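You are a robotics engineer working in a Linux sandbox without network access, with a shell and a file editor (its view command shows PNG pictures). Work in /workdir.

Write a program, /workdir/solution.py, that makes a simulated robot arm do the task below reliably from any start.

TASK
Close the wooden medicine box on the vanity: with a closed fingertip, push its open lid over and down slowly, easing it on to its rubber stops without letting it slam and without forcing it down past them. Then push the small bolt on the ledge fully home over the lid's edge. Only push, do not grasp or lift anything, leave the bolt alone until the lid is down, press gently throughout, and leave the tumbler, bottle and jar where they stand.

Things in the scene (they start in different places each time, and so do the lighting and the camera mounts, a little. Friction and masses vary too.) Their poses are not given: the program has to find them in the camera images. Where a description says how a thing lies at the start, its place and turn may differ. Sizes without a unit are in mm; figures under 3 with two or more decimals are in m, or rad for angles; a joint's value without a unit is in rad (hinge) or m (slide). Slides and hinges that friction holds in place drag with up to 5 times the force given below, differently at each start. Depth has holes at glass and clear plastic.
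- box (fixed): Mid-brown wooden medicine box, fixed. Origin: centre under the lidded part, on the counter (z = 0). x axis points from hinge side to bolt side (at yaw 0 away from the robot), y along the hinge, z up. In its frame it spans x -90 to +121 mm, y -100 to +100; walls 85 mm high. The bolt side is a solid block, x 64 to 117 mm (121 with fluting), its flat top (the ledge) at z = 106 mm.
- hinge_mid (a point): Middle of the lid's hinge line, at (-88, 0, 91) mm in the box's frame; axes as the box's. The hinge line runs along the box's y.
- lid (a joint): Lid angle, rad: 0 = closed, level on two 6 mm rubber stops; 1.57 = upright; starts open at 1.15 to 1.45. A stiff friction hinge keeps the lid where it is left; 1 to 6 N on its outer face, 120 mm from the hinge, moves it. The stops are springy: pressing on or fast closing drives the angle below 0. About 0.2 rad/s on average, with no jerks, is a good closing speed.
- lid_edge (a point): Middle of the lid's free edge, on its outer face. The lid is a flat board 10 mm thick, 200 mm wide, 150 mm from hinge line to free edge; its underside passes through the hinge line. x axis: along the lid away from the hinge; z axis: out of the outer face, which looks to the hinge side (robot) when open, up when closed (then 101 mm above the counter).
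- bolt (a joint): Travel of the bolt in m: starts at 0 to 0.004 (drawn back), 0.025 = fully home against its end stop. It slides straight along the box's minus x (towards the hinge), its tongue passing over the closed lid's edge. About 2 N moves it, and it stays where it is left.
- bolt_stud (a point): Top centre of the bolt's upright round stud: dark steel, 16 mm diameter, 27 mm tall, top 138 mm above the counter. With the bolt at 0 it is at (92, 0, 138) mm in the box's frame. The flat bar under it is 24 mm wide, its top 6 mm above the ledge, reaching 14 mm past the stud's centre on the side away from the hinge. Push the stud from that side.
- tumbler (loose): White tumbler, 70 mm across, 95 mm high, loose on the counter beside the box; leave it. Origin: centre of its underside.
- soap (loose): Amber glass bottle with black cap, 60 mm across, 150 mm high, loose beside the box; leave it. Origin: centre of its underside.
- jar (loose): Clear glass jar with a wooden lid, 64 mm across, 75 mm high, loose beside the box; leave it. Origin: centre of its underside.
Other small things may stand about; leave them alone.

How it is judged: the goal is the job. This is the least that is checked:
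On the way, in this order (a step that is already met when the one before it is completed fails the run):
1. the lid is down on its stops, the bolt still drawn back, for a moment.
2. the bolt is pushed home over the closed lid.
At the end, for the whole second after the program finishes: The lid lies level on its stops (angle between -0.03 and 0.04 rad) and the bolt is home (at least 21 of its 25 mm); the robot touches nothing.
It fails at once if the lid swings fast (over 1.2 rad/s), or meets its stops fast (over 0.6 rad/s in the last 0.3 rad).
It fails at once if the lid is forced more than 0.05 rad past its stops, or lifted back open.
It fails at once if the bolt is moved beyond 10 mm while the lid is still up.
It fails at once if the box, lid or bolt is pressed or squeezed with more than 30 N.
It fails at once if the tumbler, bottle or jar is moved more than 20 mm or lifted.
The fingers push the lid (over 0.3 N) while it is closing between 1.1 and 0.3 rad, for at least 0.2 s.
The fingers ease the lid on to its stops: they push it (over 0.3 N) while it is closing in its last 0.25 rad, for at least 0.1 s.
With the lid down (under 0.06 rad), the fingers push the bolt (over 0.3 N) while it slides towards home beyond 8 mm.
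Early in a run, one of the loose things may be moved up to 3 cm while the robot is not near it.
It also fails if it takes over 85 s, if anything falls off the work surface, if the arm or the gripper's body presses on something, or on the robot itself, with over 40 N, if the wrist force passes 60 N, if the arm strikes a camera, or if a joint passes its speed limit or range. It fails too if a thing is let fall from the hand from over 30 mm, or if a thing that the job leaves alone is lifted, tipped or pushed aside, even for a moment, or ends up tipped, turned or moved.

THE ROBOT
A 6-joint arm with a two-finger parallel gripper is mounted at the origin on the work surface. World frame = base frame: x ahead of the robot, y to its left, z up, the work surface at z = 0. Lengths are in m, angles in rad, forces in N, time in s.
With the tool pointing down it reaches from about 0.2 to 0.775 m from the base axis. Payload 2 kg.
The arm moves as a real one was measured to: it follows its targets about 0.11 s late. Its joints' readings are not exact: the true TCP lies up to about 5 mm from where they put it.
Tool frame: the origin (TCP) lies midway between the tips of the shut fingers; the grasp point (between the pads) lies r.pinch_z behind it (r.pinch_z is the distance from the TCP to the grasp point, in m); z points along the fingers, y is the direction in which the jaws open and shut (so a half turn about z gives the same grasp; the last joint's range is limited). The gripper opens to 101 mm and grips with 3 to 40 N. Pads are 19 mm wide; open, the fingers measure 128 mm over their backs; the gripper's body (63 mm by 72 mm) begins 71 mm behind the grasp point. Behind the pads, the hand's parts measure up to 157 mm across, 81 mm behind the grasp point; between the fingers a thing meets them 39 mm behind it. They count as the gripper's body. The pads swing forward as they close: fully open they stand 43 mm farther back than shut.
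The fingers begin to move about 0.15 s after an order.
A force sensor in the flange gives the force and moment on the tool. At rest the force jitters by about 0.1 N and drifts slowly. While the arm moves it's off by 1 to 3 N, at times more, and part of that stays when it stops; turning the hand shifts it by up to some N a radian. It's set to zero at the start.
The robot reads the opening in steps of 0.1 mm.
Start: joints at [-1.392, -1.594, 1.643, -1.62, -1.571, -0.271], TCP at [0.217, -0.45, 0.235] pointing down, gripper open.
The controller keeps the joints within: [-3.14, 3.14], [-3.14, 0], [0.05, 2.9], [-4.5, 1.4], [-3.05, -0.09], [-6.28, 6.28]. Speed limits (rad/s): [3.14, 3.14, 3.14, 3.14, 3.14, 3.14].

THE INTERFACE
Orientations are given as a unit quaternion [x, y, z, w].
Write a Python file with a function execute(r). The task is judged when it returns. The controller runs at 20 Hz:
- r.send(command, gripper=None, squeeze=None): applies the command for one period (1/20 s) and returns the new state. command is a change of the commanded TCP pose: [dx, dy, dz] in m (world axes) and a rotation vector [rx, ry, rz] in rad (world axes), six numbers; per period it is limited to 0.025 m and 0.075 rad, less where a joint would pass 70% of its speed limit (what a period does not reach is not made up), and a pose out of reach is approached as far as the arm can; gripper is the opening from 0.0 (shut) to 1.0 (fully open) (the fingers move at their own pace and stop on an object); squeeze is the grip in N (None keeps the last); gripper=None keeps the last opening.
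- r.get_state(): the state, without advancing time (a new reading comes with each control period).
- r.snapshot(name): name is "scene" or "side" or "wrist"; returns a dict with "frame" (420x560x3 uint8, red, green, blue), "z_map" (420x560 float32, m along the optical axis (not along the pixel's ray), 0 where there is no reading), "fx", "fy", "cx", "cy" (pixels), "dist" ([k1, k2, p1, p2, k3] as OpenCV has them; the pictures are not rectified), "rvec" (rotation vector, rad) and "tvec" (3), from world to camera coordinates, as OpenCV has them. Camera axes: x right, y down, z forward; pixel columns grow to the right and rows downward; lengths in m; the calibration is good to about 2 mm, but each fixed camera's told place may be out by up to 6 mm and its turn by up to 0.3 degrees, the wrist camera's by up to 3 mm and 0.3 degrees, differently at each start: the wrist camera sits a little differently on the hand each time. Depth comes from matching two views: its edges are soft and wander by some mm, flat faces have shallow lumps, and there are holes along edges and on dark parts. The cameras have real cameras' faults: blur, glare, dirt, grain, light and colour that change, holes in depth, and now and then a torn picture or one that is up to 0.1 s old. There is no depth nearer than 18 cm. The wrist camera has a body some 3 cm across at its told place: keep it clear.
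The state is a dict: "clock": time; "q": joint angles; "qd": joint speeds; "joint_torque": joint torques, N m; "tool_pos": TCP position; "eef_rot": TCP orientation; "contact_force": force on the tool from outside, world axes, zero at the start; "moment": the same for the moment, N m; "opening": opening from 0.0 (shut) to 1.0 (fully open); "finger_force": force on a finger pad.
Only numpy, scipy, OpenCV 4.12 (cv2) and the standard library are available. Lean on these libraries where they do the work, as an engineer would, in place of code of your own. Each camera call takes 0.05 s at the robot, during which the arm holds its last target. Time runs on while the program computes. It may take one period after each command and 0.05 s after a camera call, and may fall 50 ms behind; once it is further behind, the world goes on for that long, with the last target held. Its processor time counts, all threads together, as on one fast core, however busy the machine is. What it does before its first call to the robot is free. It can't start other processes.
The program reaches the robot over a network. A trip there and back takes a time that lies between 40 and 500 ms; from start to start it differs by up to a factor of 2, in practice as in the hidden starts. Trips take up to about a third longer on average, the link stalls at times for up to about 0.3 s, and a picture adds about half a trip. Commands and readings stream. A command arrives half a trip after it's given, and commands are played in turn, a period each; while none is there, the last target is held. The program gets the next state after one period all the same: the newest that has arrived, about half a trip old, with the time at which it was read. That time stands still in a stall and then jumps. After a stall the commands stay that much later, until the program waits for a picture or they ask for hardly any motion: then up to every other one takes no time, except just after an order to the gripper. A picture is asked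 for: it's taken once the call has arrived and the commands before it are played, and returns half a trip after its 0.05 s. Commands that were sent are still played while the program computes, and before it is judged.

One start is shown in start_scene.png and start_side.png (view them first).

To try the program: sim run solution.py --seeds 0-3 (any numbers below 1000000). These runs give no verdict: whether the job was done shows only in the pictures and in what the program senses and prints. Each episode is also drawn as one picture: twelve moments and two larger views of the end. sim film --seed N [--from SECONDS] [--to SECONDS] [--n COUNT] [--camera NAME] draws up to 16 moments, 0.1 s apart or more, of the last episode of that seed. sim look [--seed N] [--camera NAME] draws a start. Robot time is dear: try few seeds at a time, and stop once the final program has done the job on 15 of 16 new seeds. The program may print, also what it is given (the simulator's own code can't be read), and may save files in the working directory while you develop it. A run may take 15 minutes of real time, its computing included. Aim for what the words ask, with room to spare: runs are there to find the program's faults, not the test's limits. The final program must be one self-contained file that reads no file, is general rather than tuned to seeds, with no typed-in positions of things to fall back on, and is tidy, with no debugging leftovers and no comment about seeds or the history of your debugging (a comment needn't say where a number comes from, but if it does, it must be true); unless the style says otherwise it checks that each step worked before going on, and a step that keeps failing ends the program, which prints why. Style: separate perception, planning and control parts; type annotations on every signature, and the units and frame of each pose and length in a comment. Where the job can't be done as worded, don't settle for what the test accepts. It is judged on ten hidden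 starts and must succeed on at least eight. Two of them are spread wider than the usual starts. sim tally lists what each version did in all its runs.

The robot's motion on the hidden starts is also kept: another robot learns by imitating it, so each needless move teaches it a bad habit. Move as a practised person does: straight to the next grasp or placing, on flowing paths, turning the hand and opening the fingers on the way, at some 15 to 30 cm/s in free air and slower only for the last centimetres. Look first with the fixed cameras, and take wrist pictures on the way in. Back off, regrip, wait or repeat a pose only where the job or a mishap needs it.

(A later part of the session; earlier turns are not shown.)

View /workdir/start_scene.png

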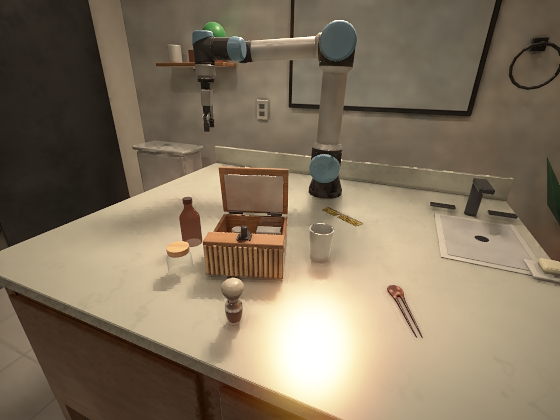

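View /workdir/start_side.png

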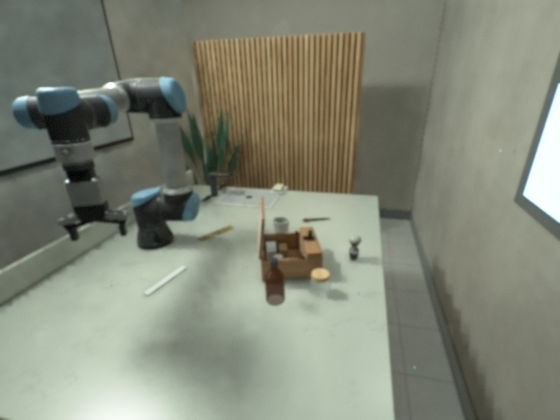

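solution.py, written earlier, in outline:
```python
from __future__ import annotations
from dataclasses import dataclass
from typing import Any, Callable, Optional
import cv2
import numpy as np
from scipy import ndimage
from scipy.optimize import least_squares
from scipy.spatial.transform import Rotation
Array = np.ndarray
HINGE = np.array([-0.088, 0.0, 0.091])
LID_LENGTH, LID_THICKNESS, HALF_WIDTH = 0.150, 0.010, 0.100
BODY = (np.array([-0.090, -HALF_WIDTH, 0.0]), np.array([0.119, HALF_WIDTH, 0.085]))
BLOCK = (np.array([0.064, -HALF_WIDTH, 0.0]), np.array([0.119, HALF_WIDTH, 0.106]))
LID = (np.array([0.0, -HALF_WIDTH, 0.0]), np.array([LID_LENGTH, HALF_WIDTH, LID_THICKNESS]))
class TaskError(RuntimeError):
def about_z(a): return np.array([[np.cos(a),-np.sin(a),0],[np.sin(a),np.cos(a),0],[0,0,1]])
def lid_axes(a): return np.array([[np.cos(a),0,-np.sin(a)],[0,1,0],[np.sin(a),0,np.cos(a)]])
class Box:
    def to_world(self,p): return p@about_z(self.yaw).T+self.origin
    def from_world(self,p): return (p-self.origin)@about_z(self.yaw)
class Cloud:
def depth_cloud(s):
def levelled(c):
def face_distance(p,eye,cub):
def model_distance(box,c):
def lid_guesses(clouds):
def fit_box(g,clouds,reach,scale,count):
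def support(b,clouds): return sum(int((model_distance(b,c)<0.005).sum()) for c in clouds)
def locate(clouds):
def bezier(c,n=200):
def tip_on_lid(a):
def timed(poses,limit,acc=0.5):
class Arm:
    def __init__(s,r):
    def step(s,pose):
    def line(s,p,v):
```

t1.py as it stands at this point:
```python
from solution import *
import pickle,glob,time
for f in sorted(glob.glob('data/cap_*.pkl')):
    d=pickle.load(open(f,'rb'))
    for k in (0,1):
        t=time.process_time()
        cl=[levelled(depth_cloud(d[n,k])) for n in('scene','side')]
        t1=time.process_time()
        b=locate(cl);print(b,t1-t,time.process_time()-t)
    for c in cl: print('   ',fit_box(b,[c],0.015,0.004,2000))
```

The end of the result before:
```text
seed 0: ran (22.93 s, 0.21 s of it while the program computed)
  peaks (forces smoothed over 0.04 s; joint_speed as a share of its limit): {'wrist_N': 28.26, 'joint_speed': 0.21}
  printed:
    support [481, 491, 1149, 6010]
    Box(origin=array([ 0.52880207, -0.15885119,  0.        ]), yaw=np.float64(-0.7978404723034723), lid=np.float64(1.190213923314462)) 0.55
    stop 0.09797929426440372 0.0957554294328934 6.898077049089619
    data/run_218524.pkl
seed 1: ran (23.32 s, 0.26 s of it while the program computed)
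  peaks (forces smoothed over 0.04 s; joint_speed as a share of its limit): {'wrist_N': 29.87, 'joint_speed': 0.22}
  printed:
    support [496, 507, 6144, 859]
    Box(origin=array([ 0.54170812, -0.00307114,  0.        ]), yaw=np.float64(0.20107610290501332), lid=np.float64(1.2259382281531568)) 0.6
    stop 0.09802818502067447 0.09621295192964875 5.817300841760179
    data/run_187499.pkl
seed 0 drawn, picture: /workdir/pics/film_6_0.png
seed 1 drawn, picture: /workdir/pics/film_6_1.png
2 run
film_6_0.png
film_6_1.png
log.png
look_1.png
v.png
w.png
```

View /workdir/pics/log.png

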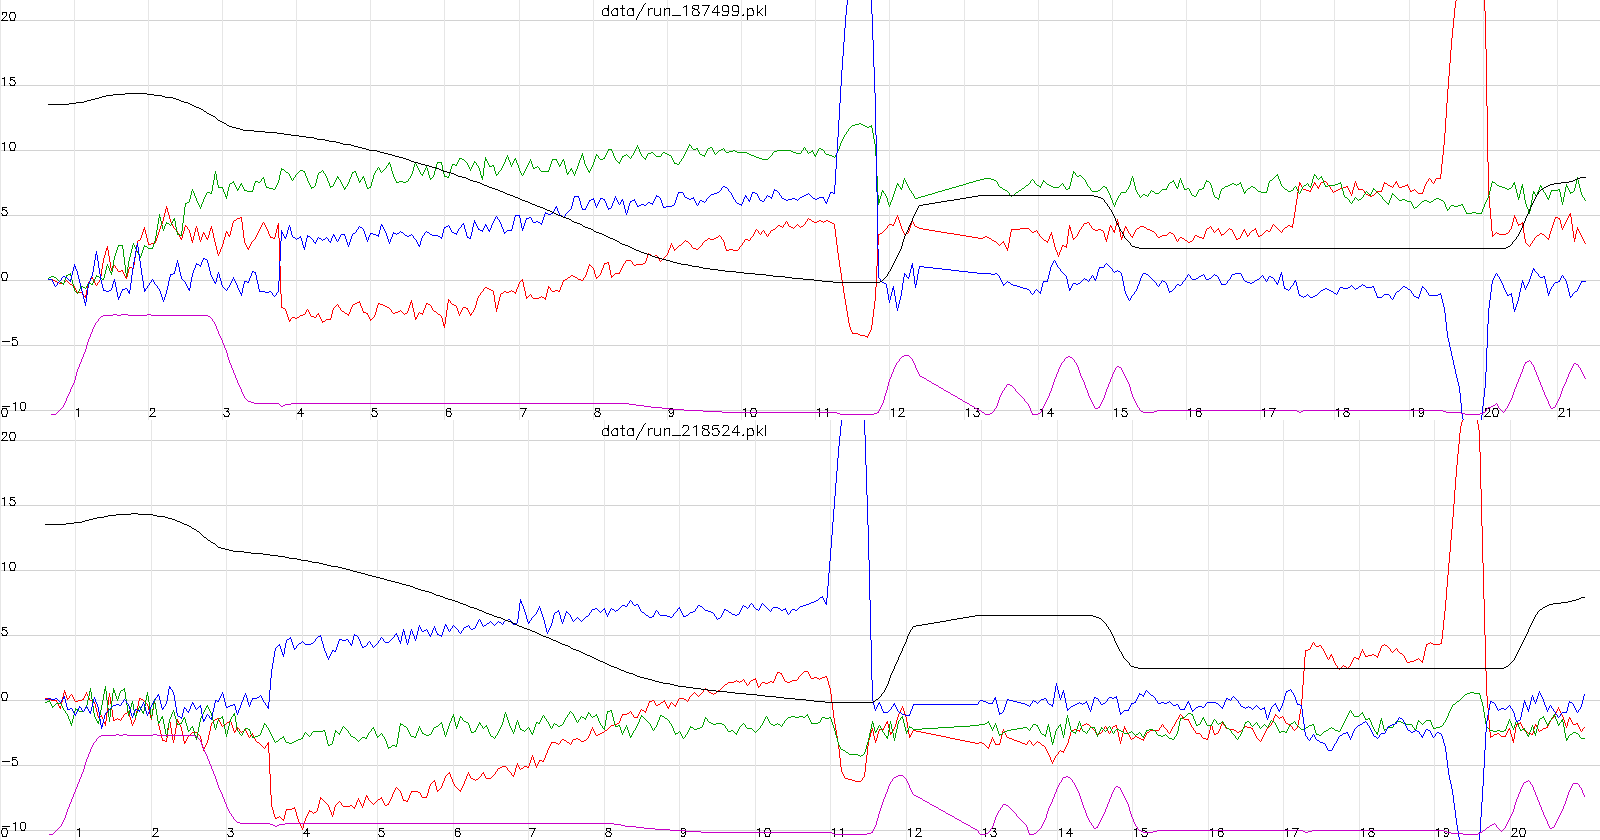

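```bash
cd /workdir; cat > det.py <<'E'
import pickle,sys,numpy as np,cv2
from scipy.spatial.transform import Rotation as R
np.set_printoptions(precision=2,suppress=True,linewidth=200)
rows=[]
for f in sys.argv[1:]:
    d=pickle.load(open(f,'rb'))
    C=np.cumsum([c[:3] for c,s in d['log']],0)+d['s0']['tool_pos']
    x=R.from_quat(d['log'][-1][1]['eef_rot']).as_matrix()[:,0];y=np.cross([0,0,1],x);A=np.array([x,y,[0,0,1]])
    F=np.array([s['contact_force'] for c,s in d['log']])@A.T
    hot=(F[:,2]>10)|(F[:,0]>10)
    hot=np.convolve(hot,np.ones(9),'same')>0
    print(f)
    for i in np.nonzero(hot)[0]:
        s=d['log'][i][1];print(i,round(s['clock'],3),A@C[i]*1000,A@s['tool_pos']*1000,F[i])
    rows.append([p for n,i,p,s in d['pics'] if n=='wrist'])
ims=[]
for r in rows:
    r=[r[0],r[2],r[3]]
    ims.append(np.hstack([p['frame'][...,::-1] for p in r]))
    zs=[]
    for p in r:
        z=p['z_map'];zc=cv2.applyColorMap(np.clip((z-0.17)/0.12*255,0,255).astype(np.uint8),cv2.COLORMAP_TURBO); zc[z==0]=0;zs.append(zc)
    ims.append(np.hstack(zs))
cv2.imwrite('pics/v.png',np.vstack(ims))
E
python3 det.py data/run_*.pkl
```

View /workdir/pics/v.png

View /workdir/pics/film_6_0.png

```text
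data/run_187499.pkl
209 11.1 [ 557.93 -111.17   97.41] [ 558.29 -110.92   99.13] [4.46 9.98 6.31]
210 11.15 [ 557.94 -111.17   97.11] [ 558.3  -110.94   98.84] [4.6  9.64 5.87]
211 11.2 [ 557.96 -111.17   96.81] [ 558.32 -110.93   98.55] [4.39 9.6  6.77]
212 11.25 [ 557.97 -111.17   96.51] [ 558.35 -110.94   98.26] [4.23 9.41 6.67]
213 11.3 [ 557.98 -111.17   96.21] [ 558.39 -110.98   98.03] [ 1.8   9.98 11.62]
214 11.35 [ 557.98 -111.17   96.21] [ 558.4  -110.98   97.96] [ 0.24 10.65 15.58]
215 11.4 [ 557.98 -111.17   96.21] [ 558.42 -110.98   97.88] [-1.76 11.23 19.93]
216 11.45 [ 557.98 -111.17   96.21] [ 558.45 -111.     97.84] [-3.51 11.65 23.34]
217 11.5 [ 557.98 -111.17   96.21] [ 558.46 -110.99   97.83] [-4.15 11.87 24.3 ]
218 11.55 [ 557.98 -111.17   96.21] [ 558.46 -111.02   97.82] [-4.09 11.96 24.55]
219 11.6 [ 557.98 -111.17   96.21] [ 558.45 -111.02   97.81] [-4.28 12.02 24.54]
220 11.65 [ 558.21 -111.17   97.14] [ 558.46 -111.01   97.83] [-4.23 11.89 24.35]
221 11.7 [ 558.6  -111.17   98.68] [ 558.46 -111.     97.82] [-4.43 11.72 24.47]
222 11.75 [ 559.35 -111.17  101.68] [ 558.46 -110.99   97.83] [-3.75 11.87 22.97]
223 11.8 [ 560.41 -111.17  105.92] [ 558.43 -110.95   97.97] [-1.35 10.26 13.34]
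224 11.85 [ 561.78 -111.17  111.38] [ 558.44 -110.93   98.31] [3.46 5.83 0.23]
225 11.9 [ 563.44 -111.17  118.04] [ 558.72 -111.06   99.62] [ 3.62  6.9  -0.18]
226 11.95 [ 565.26 -111.17  125.31] [ 559.41 -111.08  102.42] [ 3.94  6.4  -0.38]
227 12.0 [ 567.09 -111.17  132.59] [ 560.47 -111.09  106.59] [ 4.27  5.69 -1.71]
353 19.275 [ 612.14 -111.17  124.  ] [ 614.86 -111.18  124.09] [ 7.83  6.   -1.17]
354 19.325 [ 611.54 -111.17  124.  ] [ 614.27 -111.2   124.09] [ 7.45  6.12 -1.17]
355 19.375 [ 610.94 -111.17  124.  ] [ 613.66 -111.17  124.09] [ 7.84  6.25 -1.18]
356 19.425 [ 610.34 -111.17  124.  ] [ 613.07 -111.18  124.09] [ 7.79  6.21 -1.08]
357 19.475 [ 609.74 -111.17  124.  ] [ 612.59 -111.17  124.16] [10.71  5.96 -2.18]
358 19.525 [ 609.14 -111.17  124.  ] [ 612.34 -111.18  124.24] [14.16  5.33 -4.26]
359 19.575 [ 608.54 -111.17  124.  ] [ 612.09 -111.17  124.29] [18.22  5.76 -5.67]
360 19.625 [ 608.54 -111.17  124.  ] [ 611.84 -111.13  124.34] [21.37  5.63 -7.06]
361 19.675 [ 608.54 -111.17  124.  ] [ 611.59 -111.12  124.42] [24.63  5.76 -8.26]
362 19.725 [ 608.54 -111.17  124.  ] [ 611.37 -111.12  124.47] [ 28.28   5.77 -10.59]
363 19.775 [ 608.54 -111.17  124.  ] [ 611.28 -111.12  124.54] [ 30.35   5.08 -11.75]
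364 19.825 [ 609.16 -111.17  124.  ] [ 611.22 -111.1   124.52] [ 30.9    5.13 -11.65]
365 19.875 [ 611.04 -111.17  124.  ] [ 611.2  -111.11  124.53] [ 31.31   5.18 -11.73]
366 19.925 [ 613.88 -111.17  124.  ] [ 611.22 -111.1   124.51] [ 30.82   5.08 -12.08]
367 19.975 [ 615.83 -111.17  124.  ] [ 611.4  -111.02  124.48] [ 27.86   5.14 -10.77]
368 20.025 [ 616.52 -111.17  124.  ] [ 611.86 -111.05  124.37] [19.94  5.99 -7.97]
369 20.075 [ 616.54 -111.17  124.  ] [ 612.74 -111.09  124.18] [ 6.89  6.38 -2.5 ]
370 20.125 [ 616.54 -111.17  124.8 ] [ 613.84 -111.12  123.96] [ 3.37  7.61 -0.07]
371 20.175 [ 616.54 -111.17  126.53] [ 615.22 -111.14  123.94] [3.66 7.36 0.54]
372 20.225 [ 616.54 -111.17  129.64] [ 616.02 -111.17  123.99] [3.49 7.18 0.22]
data/run_218524.pkl
204 10.8 [510.74 267.58  96.95] [511.77 267.71  99.14] [ 1.74 -1.84  7.61]
205 10.85 [510.76 267.58  96.65] [511.78 267.7   98.84] [ 1.57 -1.7   7.82]
206 10.9 [510.77 267.58  96.35] [511.82 267.71  98.56] [ 1.74 -1.34  7.95]
207 10.95 [510.78 267.58  96.06] [511.84 267.71  98.27] [ 1.84 -1.41  7.36]
208 11.0 [510.79 267.58  95.76] [511.86 267.71  97.98] [ 0.8  -1.37 11.17]
209 11.05 [510.79 267.58  95.76] [511.9  267.73  97.91] [-1.67 -2.27 15.21]
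210 11.1 [510.79 267.58  95.76] [511.92 267.74  97.84] [-3.43 -3.36 19.09]
211 11.15 [510.79 267.58  95.76] [511.94 267.73  97.78] [-5.49 -3.81 22.28]
212 11.2 [510.79 267.58  95.76] [511.95 267.74  97.77] [-6.   -3.95 23.36]
213 11.25 [510.79 267.58  95.76] [511.94 267.76  97.76] [-6.09 -4.19 23.37]
214 11.3 [510.79 267.58  95.76] [511.95 267.76  97.77] [-6.19 -4.18 23.49]
215 11.35 [511.02 267.58  96.68] [511.95 267.75  97.75] [-6.28 -4.2  23.31]
216 11.4 [511.41 267.58  98.23] [511.95 267.75  97.76] [-6.28 -4.37 23.67]
217 11.45 [512.15 267.58 101.23] [511.94 267.75  97.78] [-5.92 -4.15 21.83]
218 11.5 [513.2  267.58 105.47] [511.92 267.73  97.92] [-3.2  -3.12 12.31]
219 11.55 [514.56 267.58 110.93] [511.85 267.7   98.25] [-2.22 -1.69  0.01]
220 11.6 [516.22 267.58 117.59] [511.6  267.56  99.24] [-3.27 -2.51 -0.77]
221 11.65 [518.02 267.58 124.87] [512.2  267.52 101.96] [-2.3  -1.95 -0.17]
222 11.7 [519.83 267.58 132.14] [513.25 267.54 106.12] [-2.29 -2.5  -0.97]
348 18.992 [564.93 267.57 124.  ] [567.95 267.47 124.15] [ 4.25 -2.19 -2.85]
349 19.042 [564.33 267.57 124.  ] [567.35 267.49 124.15] [ 4.29 -2.12 -2.47]
350 19.092 [563.73 267.57 124.  ] [566.75 267.49 124.14] [ 4.35 -2.   -2.65]
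351 19.142 [563.13 267.57 124.  ] [566.29 267.47 124.18] [ 7.23 -1.62 -3.62]
352 19.192 [562.53 267.57 124.  ] [566.05 267.46 124.27] [10.12 -1.08 -5.61]
353 19.242 [562.53 267.57 124.  ] [565.83 267.41 124.35] [13.6  -0.44 -7.06]
354 19.292 [562.53 267.57 124.  ] [565.6  267.38 124.4 ] [17.67 -0.21 -9.33]
355 19.342 [562.53 267.57 124.  ] [565.39 267.37 124.47] [ 20.95   0.03 -11.28]
356 19.392 [562.53 267.57 124.  ] [565.29 267.33 124.52] [ 22.72   0.32 -12.02]
357 19.442 [563.15 267.57 124.  ] [565.26 267.31 124.51] [ 23.32   0.49 -12.27]
358 19.492 [565.03 267.57 124.  ] [565.23 267.31 124.49] [ 23.93   0.55 -12.12]
359 19.542 [567.88 267.57 124.  ] [565.25 267.3  124.49] [ 23.49   0.5  -11.89]
360 19.592 [569.82 267.57 124.  ] [565.45 267.26 124.49] [ 20.48   0.52 -11.21]
361 19.642 [570.51 267.57 124.  ] [565.86 267.29 124.35] [11.97 -0.3  -7.31]
362 19.692 [570.53 267.57 124.  ] [566.69 267.37 124.13] [ 0.8  -2.05 -1.83]
363 19.742 [570.53 267.57 124.8 ] [567.85 267.46 123.97] [-2.89 -2.36 -0.11]
364 19.792 [570.53 267.57 126.53] [569.23 267.5  123.94] [-2.64 -2.42 -0.26]
365 19.842 [570.53 267.57 129.64] [570.02 267.53 123.96] [-2.55 -2.32 -0.84]
```

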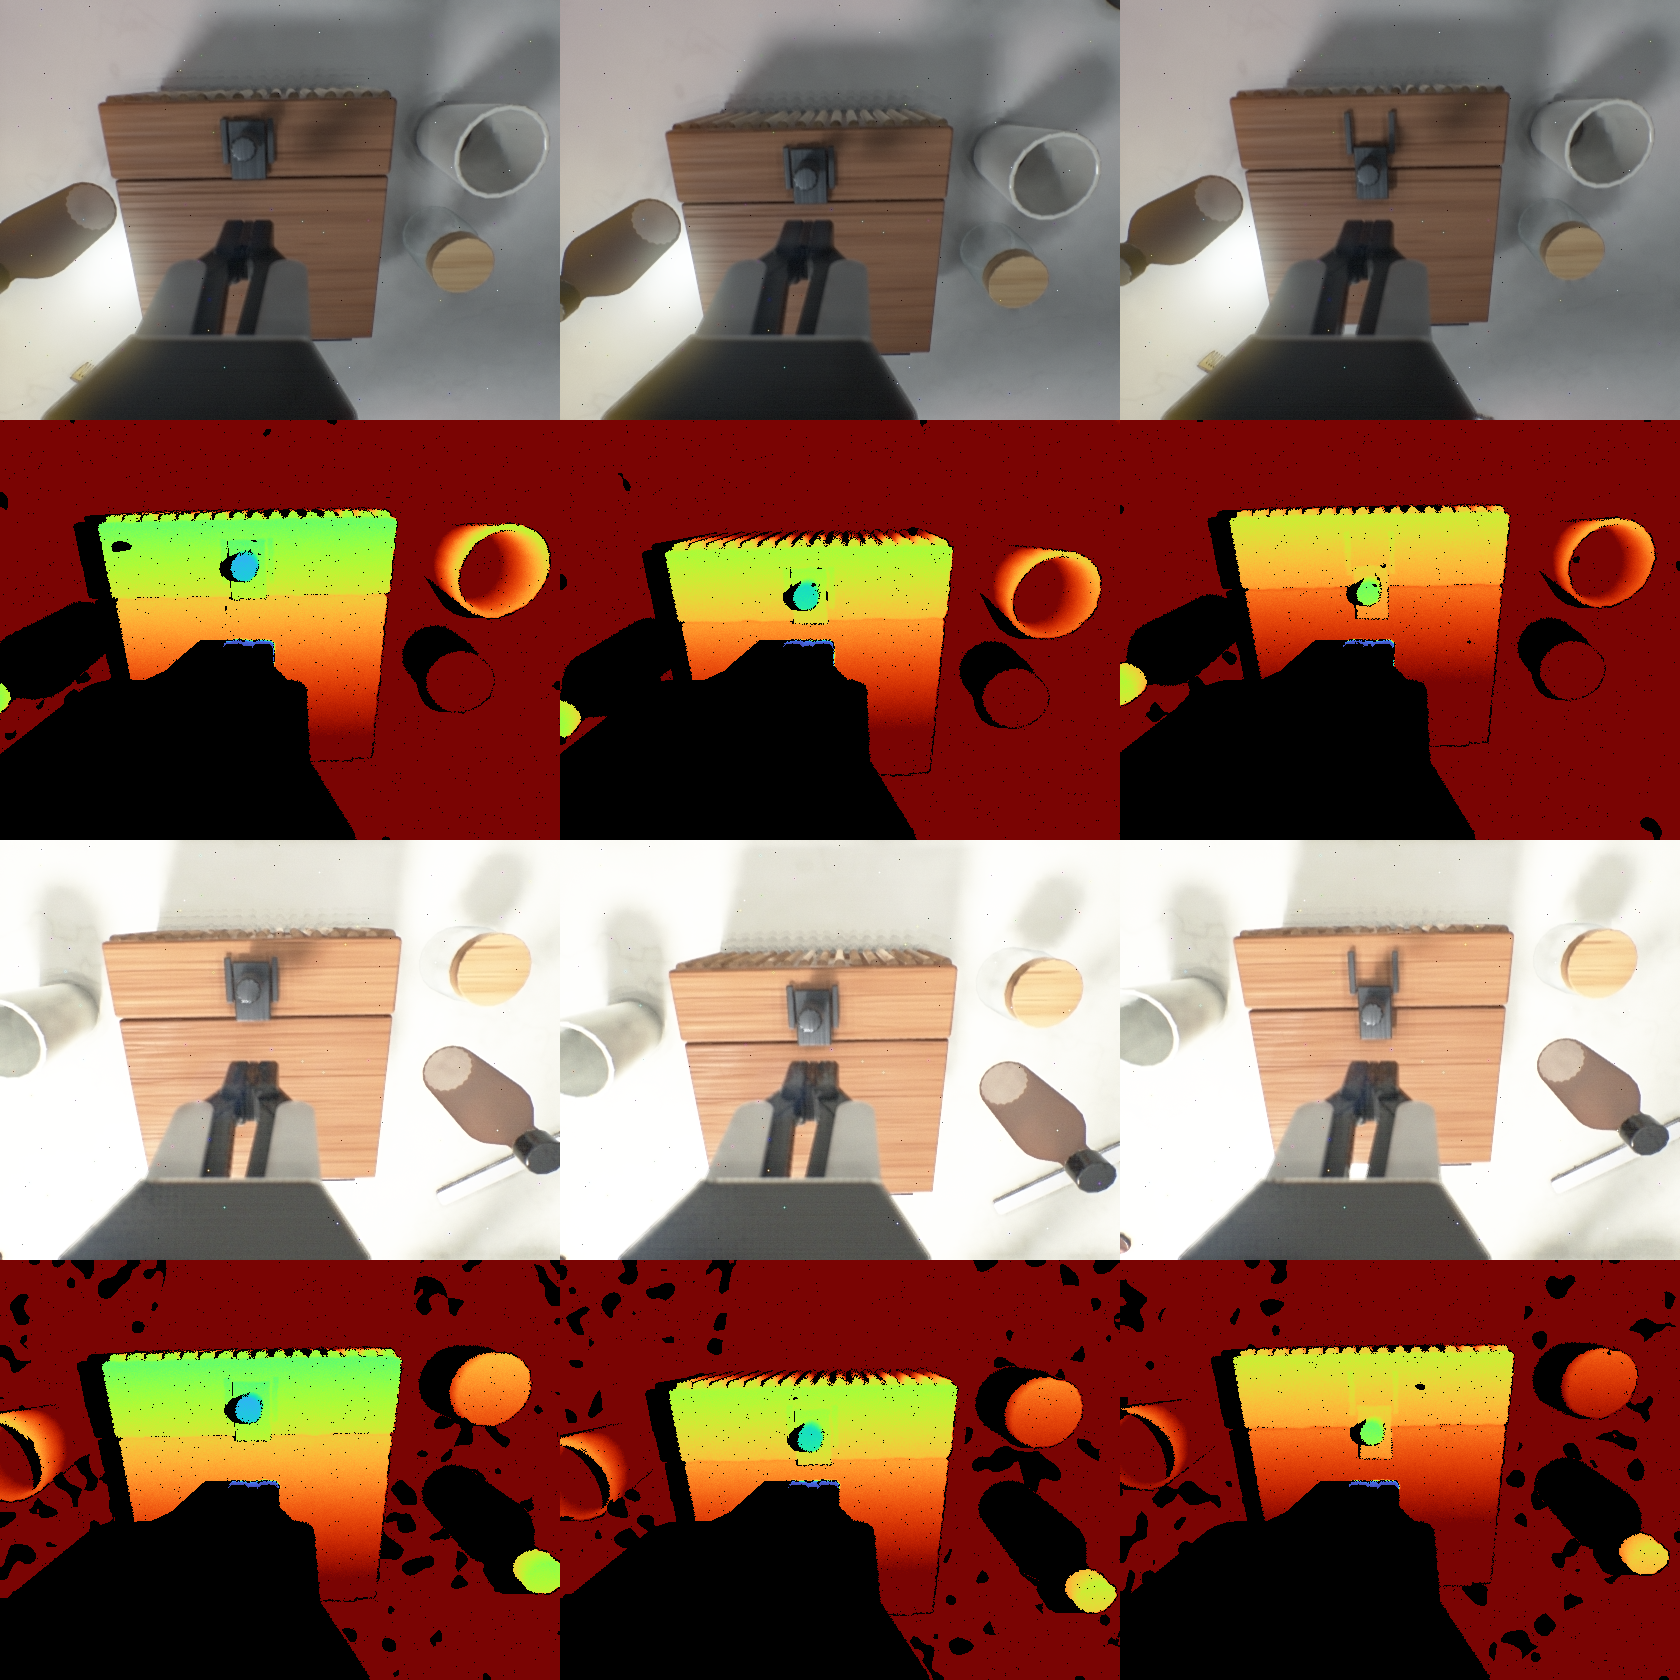

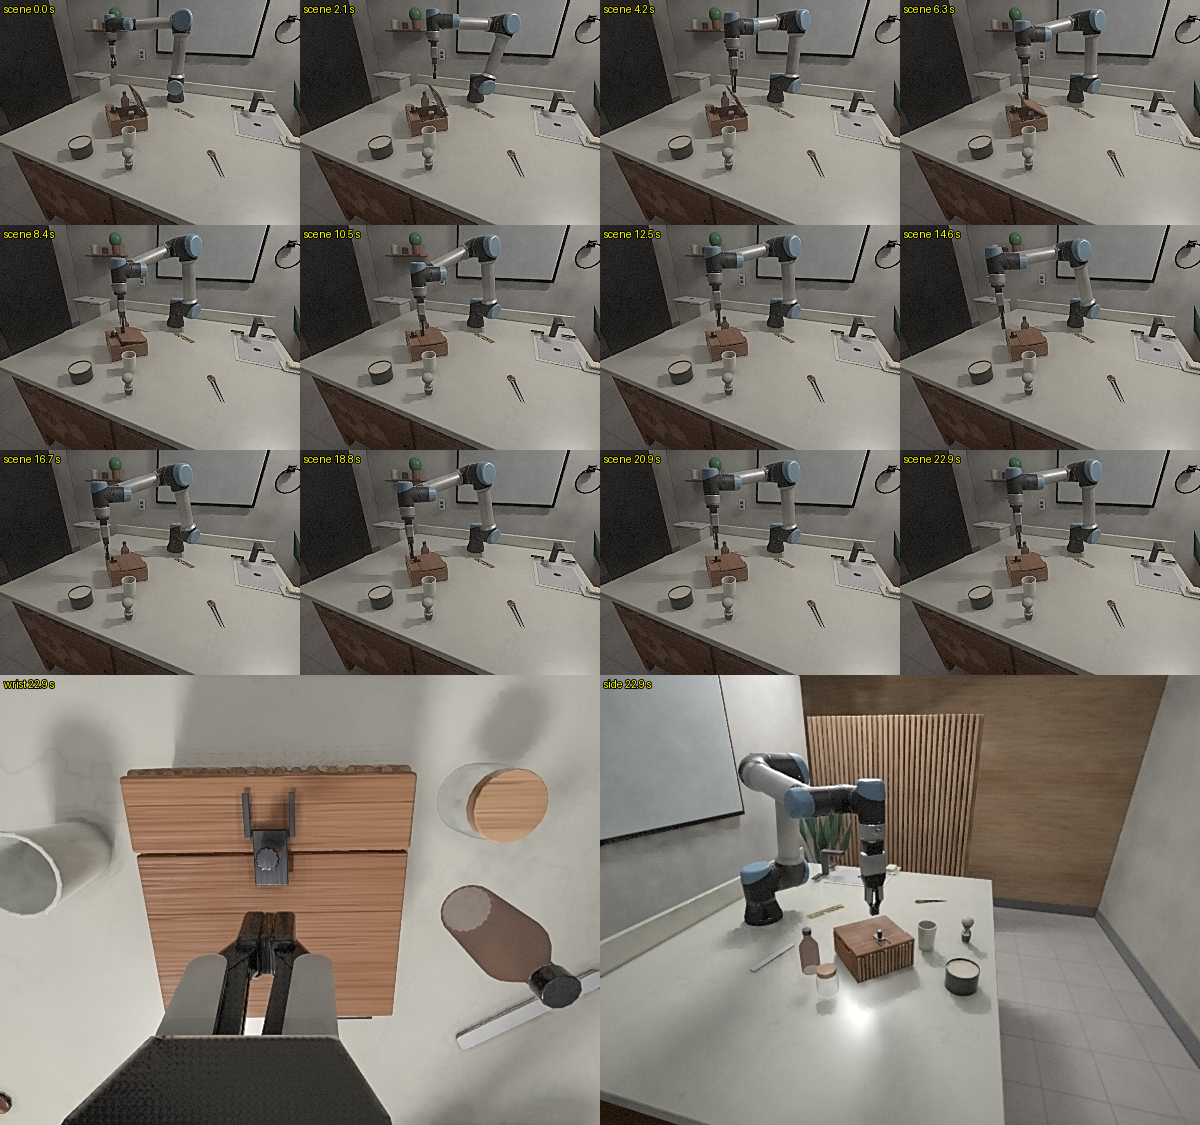

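```bash
cd /workdir; cat > solution.py <<'E'
"""Close the medicine box's lid with a shut fingertip, then push its bolt home.

The fixed cameras find the box. The fingertip swings in behind the lid, follows its arc and
creeps the last millimetres until it feels the stops. A wrist picture checks the lid and places
the bolt; the fingertip hops over the stud and pushes it until it feels the end stop, and a
second wrist picture checks the result.

Units are m, rad, N and s. The world frame is the robot's base frame. The box frame has its
origin under the lidded part, x from the hinge side to the bolt side, y along the hinge, z up.
The tool always points down, so a hand pose is [x, y, z, yaw]: the TCP and the heading of the
tool's x axis, in the world frame.
"""
from __future__ import annotations

from dataclasses import dataclass, replace
from itertools import product
from typing import Any

import cv2
import numpy as np
from scipy import ndimage
from scipy.interpolate import BSpline
from scipy.optimize import least_squares
from scipy.spatial.transform import Rotation

Array = np.ndarray
Cuboid = tuple[Array, Array]  # lowest and highest corner, m


class TaskError(RuntimeError):
    """A step cannot be completed; the message says why."""


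# ---------------------------------------------------------------------------------------------
# The box's shape (m, box frame unless noted)
# ---------------------------------------------------------------------------------------------

HINGE = np.array([-0.088, 0.0, 0.091])
HALF_WIDTH = 0.100
LID_LENGTH = 0.150
LID_THICKNESS = 0.010
LID_TOP = 0.101      # z of the closed lid's outer face
LEDGE_TOP = 0.106    # z
LEDGE_EDGE = 0.064   # x of the ledge's edge that faces the lid
STUD_X = 0.092       # x of the stud's centre at zero travel
STUD_TOP = 0.138     # z
STUD_RADIUS = 0.008
BOLT_STROKE = 0.025

BODY: Cuboid = (np.array([-0.090, -HALF_WIDTH, 0.0]), np.array([0.119, HALF_WIDTH, 0.085]))
BLOCK: Cuboid = (np.array([LEDGE_EDGE, -HALF_WIDTH, 0.0]), np.array([0.119, HALF_WIDTH, LEDGE_TOP]))
# In the lid frame: origin at the hinge's middle, x along the lid, z out of its outer face.
LID: Cuboid = (np.array([0.0, -HALF_WIDTH, 0.0]), np.array([LID_LENGTH, HALF_WIDTH, LID_THICKNESS]))


@dataclass(frozen=True)
class Box:
    """Where the box stands and how far its lid is open."""

    origin: Array  # m, world frame
    yaw: float     # rad, about the world's z
    lid: float     # rad, 0 = closed

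    @property
    def axes(self) -> Array:
        """The box frame's axes, as columns in the world frame."""
        return Rotation.from_rotvec([0.0, 0.0, self.yaw]).as_matrix()

    def to_world(self, points: Array) -> Array:
        """Points (m) from the box frame to the world frame."""
        return points @ self.axes.T + self.origin

    def from_world(self, points: Array) -> Array:
        """Points (m) from the world frame to the box frame."""
        return (points - self.origin) @ self.axes

    def to_lid(self, points: Array) -> Array:
        """Points (m) from the box frame to the lid frame."""
        return (points - HINGE) @ Rotation.from_rotvec([0.0, -self.lid, 0.0]).as_matrix()


def overhang(points: Array, cuboid: Cuboid) -> Array:
    """How far (m) each point lies outside the cuboid along each axis of their common frame."""
    return points - np.clip(points, *cuboid)


# ---------------------------------------------------------------------------------------------
# Perception
# ---------------------------------------------------------------------------------------------

PICTURE_TRIES = 3
LID_BAND = (0.165, 0.225)  # m, world z: above the loose things, below the open lid's edge
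MIN_FIT_SHARE = 0.5        # of the points around the box that its model must explain


@dataclass(frozen=True)
class Cloud:
    """What one depth picture shows."""

    points: Array  # (n, 3) m, world frame
    eye: Array     # the camera's place, m, world frame


@dataclass(frozen=True)
class CloseUp:
    """What the wrist camera makes of the box once its lid is about down."""

    box: Box
    travel: float | None  # m the bolt has slid; None where the dark stud gave no depth


def depth_cloud(picture: dict[str, Any]) -> Cloud:
    """Turn every other row and column of a depth picture into world points."""
    rows, cols = 2 * np.array(np.nonzero(picture["z_map"][::2, ::2]))
    rotation = Rotation.from_rotvec(picture["rvec"]).as_matrix()
    eye = -np.asarray(picture["tvec"]) @ rotation
    if not len(rows):
        return Cloud(np.empty((0, 3)), eye)
    matrix = np.array([[picture["fx"], 0.0, picture["cx"]], [0.0, picture["fy"], picture["cy"]], [0.0, 0.0, 1.0]])
    pixels = np.column_stack([cols, rows]).astype(float)[:, None]
    rays = cv2.undistortPoints(pixels, matrix, np.asarray(picture["dist"]))[:, 0]
    seen = np.column_stack([rays, np.ones(len(rays))]) * picture["z_map"][rows, cols][:, None]
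    return Cloud(seen @ rotation + eye, eye)


def things_on_counter(cloud: Cloud) -> Cloud:
    """Keep what stands within the arm's reach, levelled so that the counter is at z = 0."""
    radius, height = np.hypot(*cloud.points[:, :2].T), cloud.points[:, 2]
    points = cloud.points[(radius > 0.15) & (radius < 0.95) & (height > -0.02) & (height < 0.26)]
    counter = points[points[:, 2] < 0.02][::10]
    if len(counter) > 50:
        plane = least_squares(lambda k: counter[:, :2] @ k[:2] + k[2] - counter[:, 2], np.zeros(3),
                              loss="cauchy", f_scale=0.002).x
        points[:, 2] -= points[:, :2] @ plane[:2] + plane[2]
    return Cloud(points[points[:, 2] > 0.015], cloud.eye)


def face_distance(points: Array, eye: Array, cuboid: Cuboid) -> Array:
    """Distance (m) from each point to the nearest face turned to the eye, all in one frame."""
    outside = overhang(points, cuboid) ** 2
    faces = np.clip(eye, *cuboid)
    squares = outside.sum(axis=1, keepdims=True) - outside + (points - faces) ** 2
    return np.sqrt(np.abs(squares[:, faces != eye].min(axis=1, initial=1.0)))


def model_distance(box: Box, cloud: Cloud) -> Array:
    """Distance (m) from each point of the cloud to the box's visible surface."""
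    local = box.from_world(np.vstack([cloud.eye, cloud.points]))
    on_lid = box.to_lid(local)
    return np.minimum.reduce([face_distance(local[1:], local[0], BODY), face_distance(local[1:], local[0], BLOCK),
                              face_distance(on_lid[1:], on_lid[0], LID)])


def box_guesses(clouds: list[Cloud]) -> list[Box]:
    """Rough box poses: two, facing opposite ways, for each tall thing about as wide as the lid."""
    points = np.vstack([cloud.points for cloud in clouds])
    tall = points[(points[:, 2] > LID_BAND[0]) & (points[:, 2] < LID_BAND[1]), :2]
    cells = tuple(((tall + 1.0) / 0.01).astype(int).T)  # 1 cm grid over the world's x and y
    counts = np.zeros((200, 200))
    np.add.at(counts, cells, 1)
    labels, total = ndimage.label(ndimage.binary_dilation(counts >= 2))
    guesses = []
    for label in range(1, total + 1):
        patch = tall[labels[cells] == label]
        centre, (width, depth), degrees = cv2.minAreaRect(patch.astype(np.float32))
        if len(patch) < 30 or not 0.12 < max(width, depth) < 0.32:
            continue
        across = np.radians(degrees) + (np.pi / 2 if width > depth else 0.0)
        for yaw in (across, across - np.pi):
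            lid_middle = Box(np.array([*centre, 0.0]), yaw, 1.3)
            guesses.append(replace(lid_middle, origin=lid_middle.to_world(np.array([0.06, 0.0, 0.0]))))
    return guesses


def fit_box(guess: Box, clouds: list[Cloud], reach: float) -> Box:
    """Fit the box's place, yaw and lid angle to the points within reach (m) of the guess."""
    near = [Cloud(c.points[model_distance(guess, c) < reach], c.eye) for c in clouds]

    def box_of(k: Array) -> Box:
        return Box(np.array([k[0], k[1], 0.0]), float(k[2]), float(k[3]))

    fit = least_squares(lambda k: np.concatenate([model_distance(box_of(k), c) for c in near]),
                        [*guess.origin[:2], guess.yaw, guess.lid], x_scale=[1, 1, 10, 10],
                        loss="cauchy", f_scale=reach / 4, ftol=1e-3, max_nfev=15)
    return box_of(fit.x)


def points_on(box: Box, clouds: list[Cloud]) -> int:
    """How many points lie on the box's surface."""
    return sum(int(np.sum(model_distance(box, cloud) < 0.006)) for cloud in clouds)


def find_open_box(pictures: list[dict[str, Any]]) -> Box | None:
    """The open box as the fixed cameras see it, or None if nothing fits its shape."""
    clouds = [things_on_counter(depth_cloud(picture)) for picture in pictures]
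    guesses = sorted(box_guesses(clouds), key=lambda guess: -points_on(guess, clouds))
    for guess in guesses:
        around = [Cloud(c.points[np.abs(guess.from_world(c.points)[:, :2]).max(axis=1) < 0.16], c.eye)
                  for c in clouds]
        box = fit_box(fit_box(guess, around, reach=0.04), around, reach=0.012)
        inside = sum(int(np.sum(np.abs(box.from_world(c.points)[:, :2]).max(axis=1) < 0.125)) for c in around)
        if 0.9 < box.lid < 1.65 and points_on(box, around) > max(300, MIN_FIT_SHARE * inside):
            return box
    return None


def read_close_up(picture: dict[str, Any], box: Box) -> CloseUp | None:
    """Place the box by its ledge and measure lid and bolt; None if the ledge is not seen well."""
    points = box.from_world(depth_cloud(picture).points)
    x, y, z = points.T
    top = (np.abs(z - LEDGE_TOP) < 0.025) & (np.abs(y) < 0.08) & (np.abs(y) > 0.03)
    ledge = top & (np.abs(x - STUD_X) < 0.012)
    lid = top & (np.abs(x - 0.040) < 0.012)
    if min(ledge.sum(), lid.sum()) < 100:
        return None
    ledge_z, lid_z = np.median(z[ledge]), np.median(z[lid])
    lid_angle = float((lid_z - ledge_z + LEDGE_TOP - LID_TOP) / (0.040 - HINGE[0]))
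    if lid_angle > LID_DOWN:
        return CloseUp(replace(box, lid=lid_angle), None)

    # The step up from lid to ledge gives x, and the ledge's two ends give y.
    band = top & (np.abs(x - LEDGE_EDGE) < 0.02)
    edges = LEDGE_EDGE + np.arange(-0.015, 0.015, 0.0005)
    misfits = np.sum((x[band] > edges[:, None]) != (z[band] > (ledge_z + lid_z) / 2), axis=1)
    edge_x = np.mean(edges[misfits == misfits.min()])
    across = y[(np.abs(z - ledge_z) < 0.004) & (np.abs(x - STUD_X) < 0.012) & (np.abs(y) < 0.118)]
    right, left = np.percentile(across, [1, 99])
    if abs(left - right - 2 * HALF_WIDTH) > 0.015:
        return None
    shift = np.array([edge_x - LEDGE_EDGE, (left + right) / 2, ledge_z - LEDGE_TOP])

    x, y, z = (points - shift).T
    stud = (np.abs(z - STUD_TOP) < 0.005) & (np.abs(y) < 0.015) & (np.abs(x - STUD_X + BOLT_STROKE / 2) < 0.03)
    travel = float(STUD_X - np.mean(np.percentile(x[stud], [5, 95]))) if stud.sum() >= 25 else None
    return CloseUp(Box(box.to_world(shift), box.yaw, lid_angle), travel)


# ---------------------------------------------------------------------------------------------
# Planning
# ---------------------------------------------------------------------------------------------

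PERIOD = 0.05          # s per command
FREE_SPEED = 0.25      # m/s
TURN_SPEED = 1.2       # rad/s
ACCELERATION = 0.6     # m/s^2
SAMPLES = 120          # points per piece of a path
TIP_HALF = 0.0095      # m from the TCP to the fingertip's pushing side, along the tool's x

LID_RADIUS = 0.125     # m from the hinge to where the fingertip pushes
LID_SPEED = 0.032      # m/s at the fingertip
LID_CREEP = 0.002      # m/s on to the stops, which are stiff and are felt late
LID_RUN_UP = 0.12      # rad before the seen lid at which the fingertip joins its arc
LID_DOUBT = 0.035      # rad either side of level within which the stops are expected
LID_CLEARANCE = 0.04   # m from the TCP to the open lid while swinging past it

BOLT_SPEED = 0.020     # m/s
BOLT_CREEP = 0.003     # m/s on to the end stop
BOLT_DOUBT = 0.004     # m either side of home within which the end stop is expected
BOLT_HEIGHT = 0.123    # m, box z of the TCP: over the bar and its guides, under the stud's top
LOOK_POINT = np.array([0.028, 0.0, 0.170])  # m, box frame: TCP for wrist pictures of the bolt


@dataclass(frozen=True)
class Push:
    """A motion that ends by creeping into a stop."""

    poses: Array      # (n, 4) hand poses, one per period, running on past the expected stop
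    creeping: Array   # (n,) whether the stop is expected at this pose
    direction: Array  # unit vector of the last push, world frame


def curve(controls: list[Array]) -> Array:
    """A smooth path from the first to the last control point (m, in their frame)."""
    degree = min(3, len(controls) - 1)
    knots = np.r_[np.zeros(degree), np.linspace(0, 1, len(controls) - degree + 1), np.ones(degree)]
    return BSpline(knots, np.array(controls), degree)(np.linspace(0, 1, SAMPLES))


def timed(box: Box, path: Array, yaws: Array | float, limits: Array | float) -> Array:
    """Hand poses, one per period, from rest to rest along a path (m, box frame).

    yaws (rad, world frame) and the speed limits (m/s) go with the path's points.
    """
    poses = np.column_stack([box.to_world(path), np.broadcast_to(yaws, len(path))])
    along = np.r_[0.0, np.cumsum(np.linalg.norm(np.diff(path, axis=0), axis=1))]
    bend = np.linalg.norm(np.gradient(np.gradient(path, along, axis=0), along, axis=0), axis=1)
    turn = np.abs(np.gradient(poses[:, 3], along))
    speed = np.minimum(limits, np.minimum(np.sqrt(2 * ACCELERATION / (bend + 1e-9)), TURN_SPEED / (turn + 1e-9)))
    speed[[0, -1]] = 0.0
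    speed = np.sqrt(np.min(speed ** 2 + 2 * ACCELERATION * np.abs(along[:, None] - along), axis=1))
    times = np.r_[0.0, np.cumsum(2 * np.diff(along) / (speed[1:] + speed[:-1]))]
    ticks = np.arange(PERIOD, times[-1] + PERIOD, PERIOD)
    return np.column_stack([np.interp(ticks, times, column) for column in poses.T])


def easing(distance: Array, creep: float, speed: float, braking: float) -> Array:
    """Speed (m/s) at a distance (m) before a creep begins, slowing at braking (m/s^2)."""
    return np.minimum(speed, np.sqrt(creep ** 2 + 2 * braking * np.maximum(distance, 0.0)))


def tcp_on_lid(angles: Array) -> Array:
    """TCP (m, box frame) with the fingertip's leading edge on the lid at these angles (rad)."""
    turns = Rotation.from_rotvec(np.outer(angles, [0.0, -1.0, 0.0]))
    return HINGE + turns.apply([LID_RADIUS, 0.0, LID_THICKNESS]) - [TIP_HALF, 0.0, 0.0]


def swing_behind_lid(box: Box, start: Array, goal: Array) -> Array:
    """The shortest curve that clears the open lid and meets it head on (m, box frame)."""
    paths = []
    for back, lift in product(np.arange(0.05, 0.16, 0.02), np.arange(0.0, 0.17, 0.02)):
        lead_in = goal + [-back, 0.0, 0.015 + lift / 2]
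        path = curve([start, (start + lead_in) / 2 + [0.0, 0.0, lift], lead_in, goal])
        passing = path[np.abs(path[:, 1]) > HALF_WIDTH / 2]
        gaps = np.linalg.norm(overhang(box.to_lid(passing), LID), axis=1)
        if gaps.min(initial=np.inf) > LID_CLEARANCE and np.hypot(*box.to_world(path)[:, :2].T).min() > 0.2:
            paths.append(path)
    if not paths:
        raise TaskError("there is no clear way to the back of the lid")
    return min(paths, key=lambda path: np.linalg.norm(np.diff(path, axis=0), axis=1).sum())


def plan_lid_push(box: Box, hand: Array) -> Push:
    """From the hand pose to the lid, turning on the way, and along the lid's arc to its stops."""
    angles = np.linspace(box.lid + LID_RUN_UP, -2.5 * LID_DOUBT, 3 * SAMPLES)
    arc = tcp_on_lid(angles)
    start = box.from_world(hand[:3])
    way_in = (swing_behind_lid(box, start, arc[0]) if box.lid > 0.5 else curve([start, arc[0]]))[:-1]
    turn = (box.yaw - hand[3] + np.pi) % (2 * np.pi) - np.pi
    progress = np.minimum(np.arange(len(way_in) + len(arc)) / (0.9 * len(way_in)), 1.0)
    yaws = hand[3] + turn * (1 - np.cos(np.pi * progress)) / 2
    limits = np.r_[np.full(len(way_in), FREE_SPEED),
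                   easing((angles - LID_DOUBT) * LID_RADIUS, LID_CREEP, LID_SPEED, braking=0.025)]
    poses = timed(box, np.vstack([way_in, arc]), yaws, limits)
    creeping = box.from_world(poses[:, :3])[:, 2] < LID_TOP + (LID_DOUBT + 0.02) * LID_RADIUS
    return Push(poses, creeping, np.array([0.0, 0.0, -1.0]))


def plan_bolt_push(box: Box, hand: Array, travel: float) -> Push:
    """From the hand pose over the stud, down behind it and along the slide from travel (m) on."""
    touch_x = STUD_X - travel + STUD_RADIUS + TIP_HALF  # m, box x of the TCP
    home_x = STUD_X - BOLT_STROKE + STUD_RADIUS + TIP_HALF
    slide = curve([np.array([touch_x + 0.007, 0.0, BOLT_HEIGHT]),
                   np.array([home_x - 2.5 * BOLT_DOUBT, 0.0, BOLT_HEIGHT])])
    hop = curve([box.from_world(hand[:3]), np.array([touch_x + 0.005, 0.0, LOOK_POINT[2]]),
                 slide[0] + [0.016, 0.0, 0.028], slide[0] + [0.012, 0.0, 0.0], slide[0]])[:-1]
    limits = np.r_[np.full(len(hop), FREE_SPEED),
                   easing(slide[:, 0] - home_x - BOLT_DOUBT, BOLT_CREEP, BOLT_SPEED, braking=0.05)]
    poses = timed(box, np.vstack([hop, slide]), hand[3], limits)
    x, _, z = box.from_world(poses[:, :3]).T
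    return Push(poses, (z < STUD_TOP) & (x < home_x + BOLT_DOUBT + 0.003), -box.axes[:, 0])


def plan_withdrawal(box: Box, hand: Array, push: Push) -> Array:
    """Hand poses that let go against the push's direction and rise to the look point."""
    start = box.from_world(hand[:3])
    back = start - 0.012 * push.direction @ box.axes
    risen = np.array([*back[:2], LOOK_POINT[2] - 0.005])
    return timed(box, curve([start, back, risen, LOOK_POINT]), hand[3], FREE_SPEED)


# ---------------------------------------------------------------------------------------------
# Control
# ---------------------------------------------------------------------------------------------

STOP_RISE = 2.5      # N over the sliding force that mark a stop
FORCE_LIMIT = 18.0   # N of resistance at which any push is given up
PUSH_TRIES = 3
LID_DOWN = 0.02      # rad: the most that counts as lying on the stops
BOLT_HOME = 0.0225   # m: the least travel that counts as home


class Arm:
    """Streams hand poses with the fingers shut, and keeps the last target and reading."""

    def __init__(self, robot: Any) -> None:
        self.robot = robot
        self.state = robot.get_state()
        heading = Rotation.from_quat(self.state["eef_rot"]).apply([1.0, 0.0, 0.0])
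        self.target = np.r_[self.state["tool_pos"], np.arctan2(heading[1], heading[0])]  # hand pose

    def step(self, pose: Array) -> bool:
        """Command a hand pose for one period; tell whether a new reading came."""
        change, clock = pose - self.target, self.state["clock"]
        self.state = self.robot.send([*change[:3], 0.0, 0.0, change[3]], gripper=0.0)
        self.target = pose
        return self.state["clock"] > clock

    def follow(self, poses: Array) -> None:
        """Run through hand poses in free air and let the arm catch up."""
        for pose in poses:
            self.step(pose)
        self.step(self.target)

    def push(self, push: Push) -> bool:
        """Run a push until something resists it; tell whether that was where the stop belongs."""
        forces = []  # N, world frame, one per reading
        for pose, creeping in zip(push.poses, push.creeping):
            fresh = self.step(pose)
            while creeping and not fresh:  # the link has stalled: do not press on blind
                fresh = self.step(pose)
            forces.append(self.state["contact_force"])
            sliding = np.median(forces[-16:], axis=0)
            if creeping and (sliding - forces[-1]) @ push.direction > STOP_RISE:
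                return True
            if np.linalg.norm(forces[-1] - np.median(forces[-60:], axis=0)) > FORCE_LIMIT:
                return False
        return False


# ---------------------------------------------------------------------------------------------
# The task
# ---------------------------------------------------------------------------------------------

def locate_box(robot: Any) -> Box:
    """Find the open box with the fixed cameras."""
    for _ in range(PICTURE_TRIES):
        box = find_open_box([robot.snapshot("scene"), robot.snapshot("side")])
        if box is not None:
            return box
    raise TaskError("the fixed cameras do not show an open box")


def inspect(robot: Any, box: Box) -> CloseUp:
    """Measure lid and bolt with the wrist camera, from the look point."""
    for _ in range(PICTURE_TRIES):
        view = read_close_up(robot.snapshot("wrist"), box)
        if view is not None:
            return view
    raise TaskError("the wrist camera does not show the lid lying next to the ledge")


def close_lid(arm: Arm, box: Box) -> CloseUp:
    """Ease the lid on to its stops and check that it lies there."""
    for _ in range(PUSH_TRIES):
        push = plan_lid_push(box, arm.target)
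        felt = arm.push(push)
        arm.follow(plan_withdrawal(box, arm.target, push))
        view = inspect(arm.robot, box)
        box = view.box
        print(f"lid: stops felt: {felt}, angle seen: {box.lid:.3f} rad")
        if box.lid <= LID_DOWN:
            return view
    raise TaskError("the lid does not come down on to its stops")


def shoot_bolt(arm: Arm, view: CloseUp) -> None:
    """Push the bolt to its end stop and check that it is home."""
    for _ in range(PUSH_TRIES):
        push = plan_bolt_push(view.box, arm.target, view.travel or 0.0)
        felt = arm.push(push)
        arm.follow(plan_withdrawal(view.box, arm.target, push))
        view = inspect(arm.robot, view.box)
        print(f"bolt: end stop felt: {felt}, travel seen: {view.travel}")
        if felt if view.travel is None else view.travel >= BOLT_HOME:
            return
    raise TaskError("the bolt does not slide home")


def execute(r: Any) -> None:
    """Close and bolt the box, or print why that cannot be done."""
    try:
        arm = Arm(r)
        shoot_bolt(arm, close_lid(arm, locate_box(r)))
        print("Done: the lid is down and the bolt is home.")
    except TaskError as error:
        print(f"Stopped: {error}.")
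E
cat > t1.py <<'E'
from solution import *
import pickle,glob,time
np.set_printoptions(precision=4,suppress=True)
for f in sorted(glob.glob('data/cap_*.pkl')):
    d=pickle.load(open(f,'rb'))
    for k in (0,1):
        t=time.process_time()
        b=find_open_box([d[n,k] for n in('scene','side')]);t1=time.process_time()
        p=plan_lid_push(b,np.array([.217,-.45,.235,-1.12]))
        print(b,t1-t,time.process_time()-t1,len(p.poses)*.05,np.argmax(p.creeping)*.05,abs(np.diff(p.poses,axis=0)).max(0))
    cl=[things_on_counter(depth_cloud(d[n,k])) for n in('scene','side')]
    print(points_on(b,cl),sum(int(np.sum(np.abs(b.from_world(c.points)[:, :2]).max(axis=1) < 0.125)) for c in cl))
    for n in('scene','side'):print('   ',n,find_open_box([d[n,0]]))
for f in sorted(glob.glob('data/run_*.pkl')):
    d=pickle.load(open(f,'rb'))
    b=find_open_box([p[2] for p in d['pics'][:2]]);print(f,b)
    for n,i,p,s in d['pics']:
        if n=='wrist':
            v=read_close_up(p,b);print('  ',b.from_world(v.box.origin),round(v.box.lid,4),v.travel)
    P=np.array([s['tool_pos'] for c,s in d['log']]);print('min x',v.box.from_world(P[300:380]).min(0))
E
python3 t1.py
```

```text
Box(origin=array([ 0.4657, -0.1711,  0.    ]), yaw=0.1808536022032604, lid=1.4306183338229645) 0.06911393199999982 0.01043661000000018 16.2 7.8500000000000005 [0.0073 0.0116 0.0016 0.06  ]
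Box(origin=array([ 0.4657, -0.1715,  0.    ]), yaw=0.18228025349298396, lid=1.4273736659936778) 0.062402934000000077 0.009244285999999935 16.2 7.8500000000000005 [0.0073 0.0116 0.0016 0.06  ]
1661 2140
    scene Box(origin=array([ 0.4656, -0.1738,  0.    ]), yaw=0.17991094990818715, lid=1.4281857562033944)
    side Box(origin=array([ 0.4679, -0.1697,  0.    ]), yaw=0.17726299252856614, lid=1.4495421161321214)
Box(origin=array([ 0.5011, -0.111 ,  0.    ]), yaw=-0.5112623441232506, lid=1.2684928567905323) 0.07330467100000004 0.009671801999999952 15.950000000000001 7.65 [0.0076 0.0115 0.0016 0.0275]
Box(origin=array([ 0.5012, -0.1113,  0.    ]), yaw=-0.509837984762793, lid=1.2709285595474722) 0.06302238500000001 0.009492362000000032 15.950000000000001 7.65 [0.0076 0.0115 0.0016 0.0276]
1724 2209
    scene Box(origin=array([ 0.4988, -0.1107,  0.    ]), yaw=-0.5179790739416161, lid=1.2659264350098371)
    side Box(origin=array([ 0.5043, -0.1103,  0.    ]), yaw=-0.5147847445595646, lid=1.269234099424709)
Box(origin=array([ 0.5291, -0.1588,  0.    ]), yaw=-0.7944472130776062, lid=1.1890679785935008) 0.05846927699999993 0.008581783999999981 15.600000000000001 7.300000000000001 [0.0088 0.0107 0.0017 0.0149]
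Box(origin=array([ 0.5292, -0.1584,  0.    ]), yaw=-0.7926081325137532, lid=1.186226466952327) 0.05933480600000007 0.008496990999999898 15.600000000000001 7.300000000000001 [0.0088 0.0107 0.0017 0.0149]
1586 2080
    scene Box(origin=array([ 0.5281, -0.1591,  0.    ]), yaw=-0.7956716499316407, lid=1.2046794193563366)
    side Box(origin=array([ 0.5315, -0.1568,  0.    ]), yaw=-0.7982729293800912, lid=1.1856204365268395)
Box(origin=array([ 0.5418, -0.0039,  0.    ]), yaw=0.20350871558338854, lid=1.224681816528835) 0.06756724700000016 0.008622447999999894 16.0 7.65 [0.0075 0.0113 0.0015 0.0527]
Box(origin=array([ 0.5422, -0.0033,  0.    ]), yaw=0.20109879004397163, lid=1.2321313631161617) 0.061481337999999885 0.008534202000000102 16.0 7.7 [0.0075 0.0113 0.0015 0.0526]
1646 2132
    scene Box(origin=array([ 0.5417, -0.0036,  0.    ]), yaw=0.20281962050555255, lid=1.2251402594991123)
    side Box(origin=array([-0.4096, -0.0794,  0.    ]), yaw=0.009851105090987284, lid=1.5580397021145709)
data/run_187499.pkl Box(origin=array([ 0.5417, -0.0031,  0.    ]), yaw=0.20110478243493507, lid=1.2245271847046468)
   [-0.004   0.0072 -0.0014] 0.0039 0.00068377868577707
   [-0.0025  0.007  -0.0014] 0.0037 0.002456330159344114
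   [-0.004   0.0067 -0.0013] 0.0042 0.0004142609897173771
   [-0.0035  0.0071 -0.0014] 0.0033 0.024175961749445307
min x [ 0.0846 -0.0072  0.1254]
data/run_218524.pkl Box(origin=array([ 0.5291, -0.1588,  0.    ]), yaw=-0.7953572909520542, lid=1.1887779422730158)
   [-0.003  0.004 -0.001] 0.0039 0.002956557989880232
   [-0.0025  0.004  -0.0009] 0.0037 0.0036073914794014367
   [-0.0025  0.0036 -0.0008] 0.0038 0.003171445582622348
   [-0.0035  0.0041 -0.001 ] 0.0036 0.023875540279131025
min x [ 0.0855 -0.0049  0.125 ]
```

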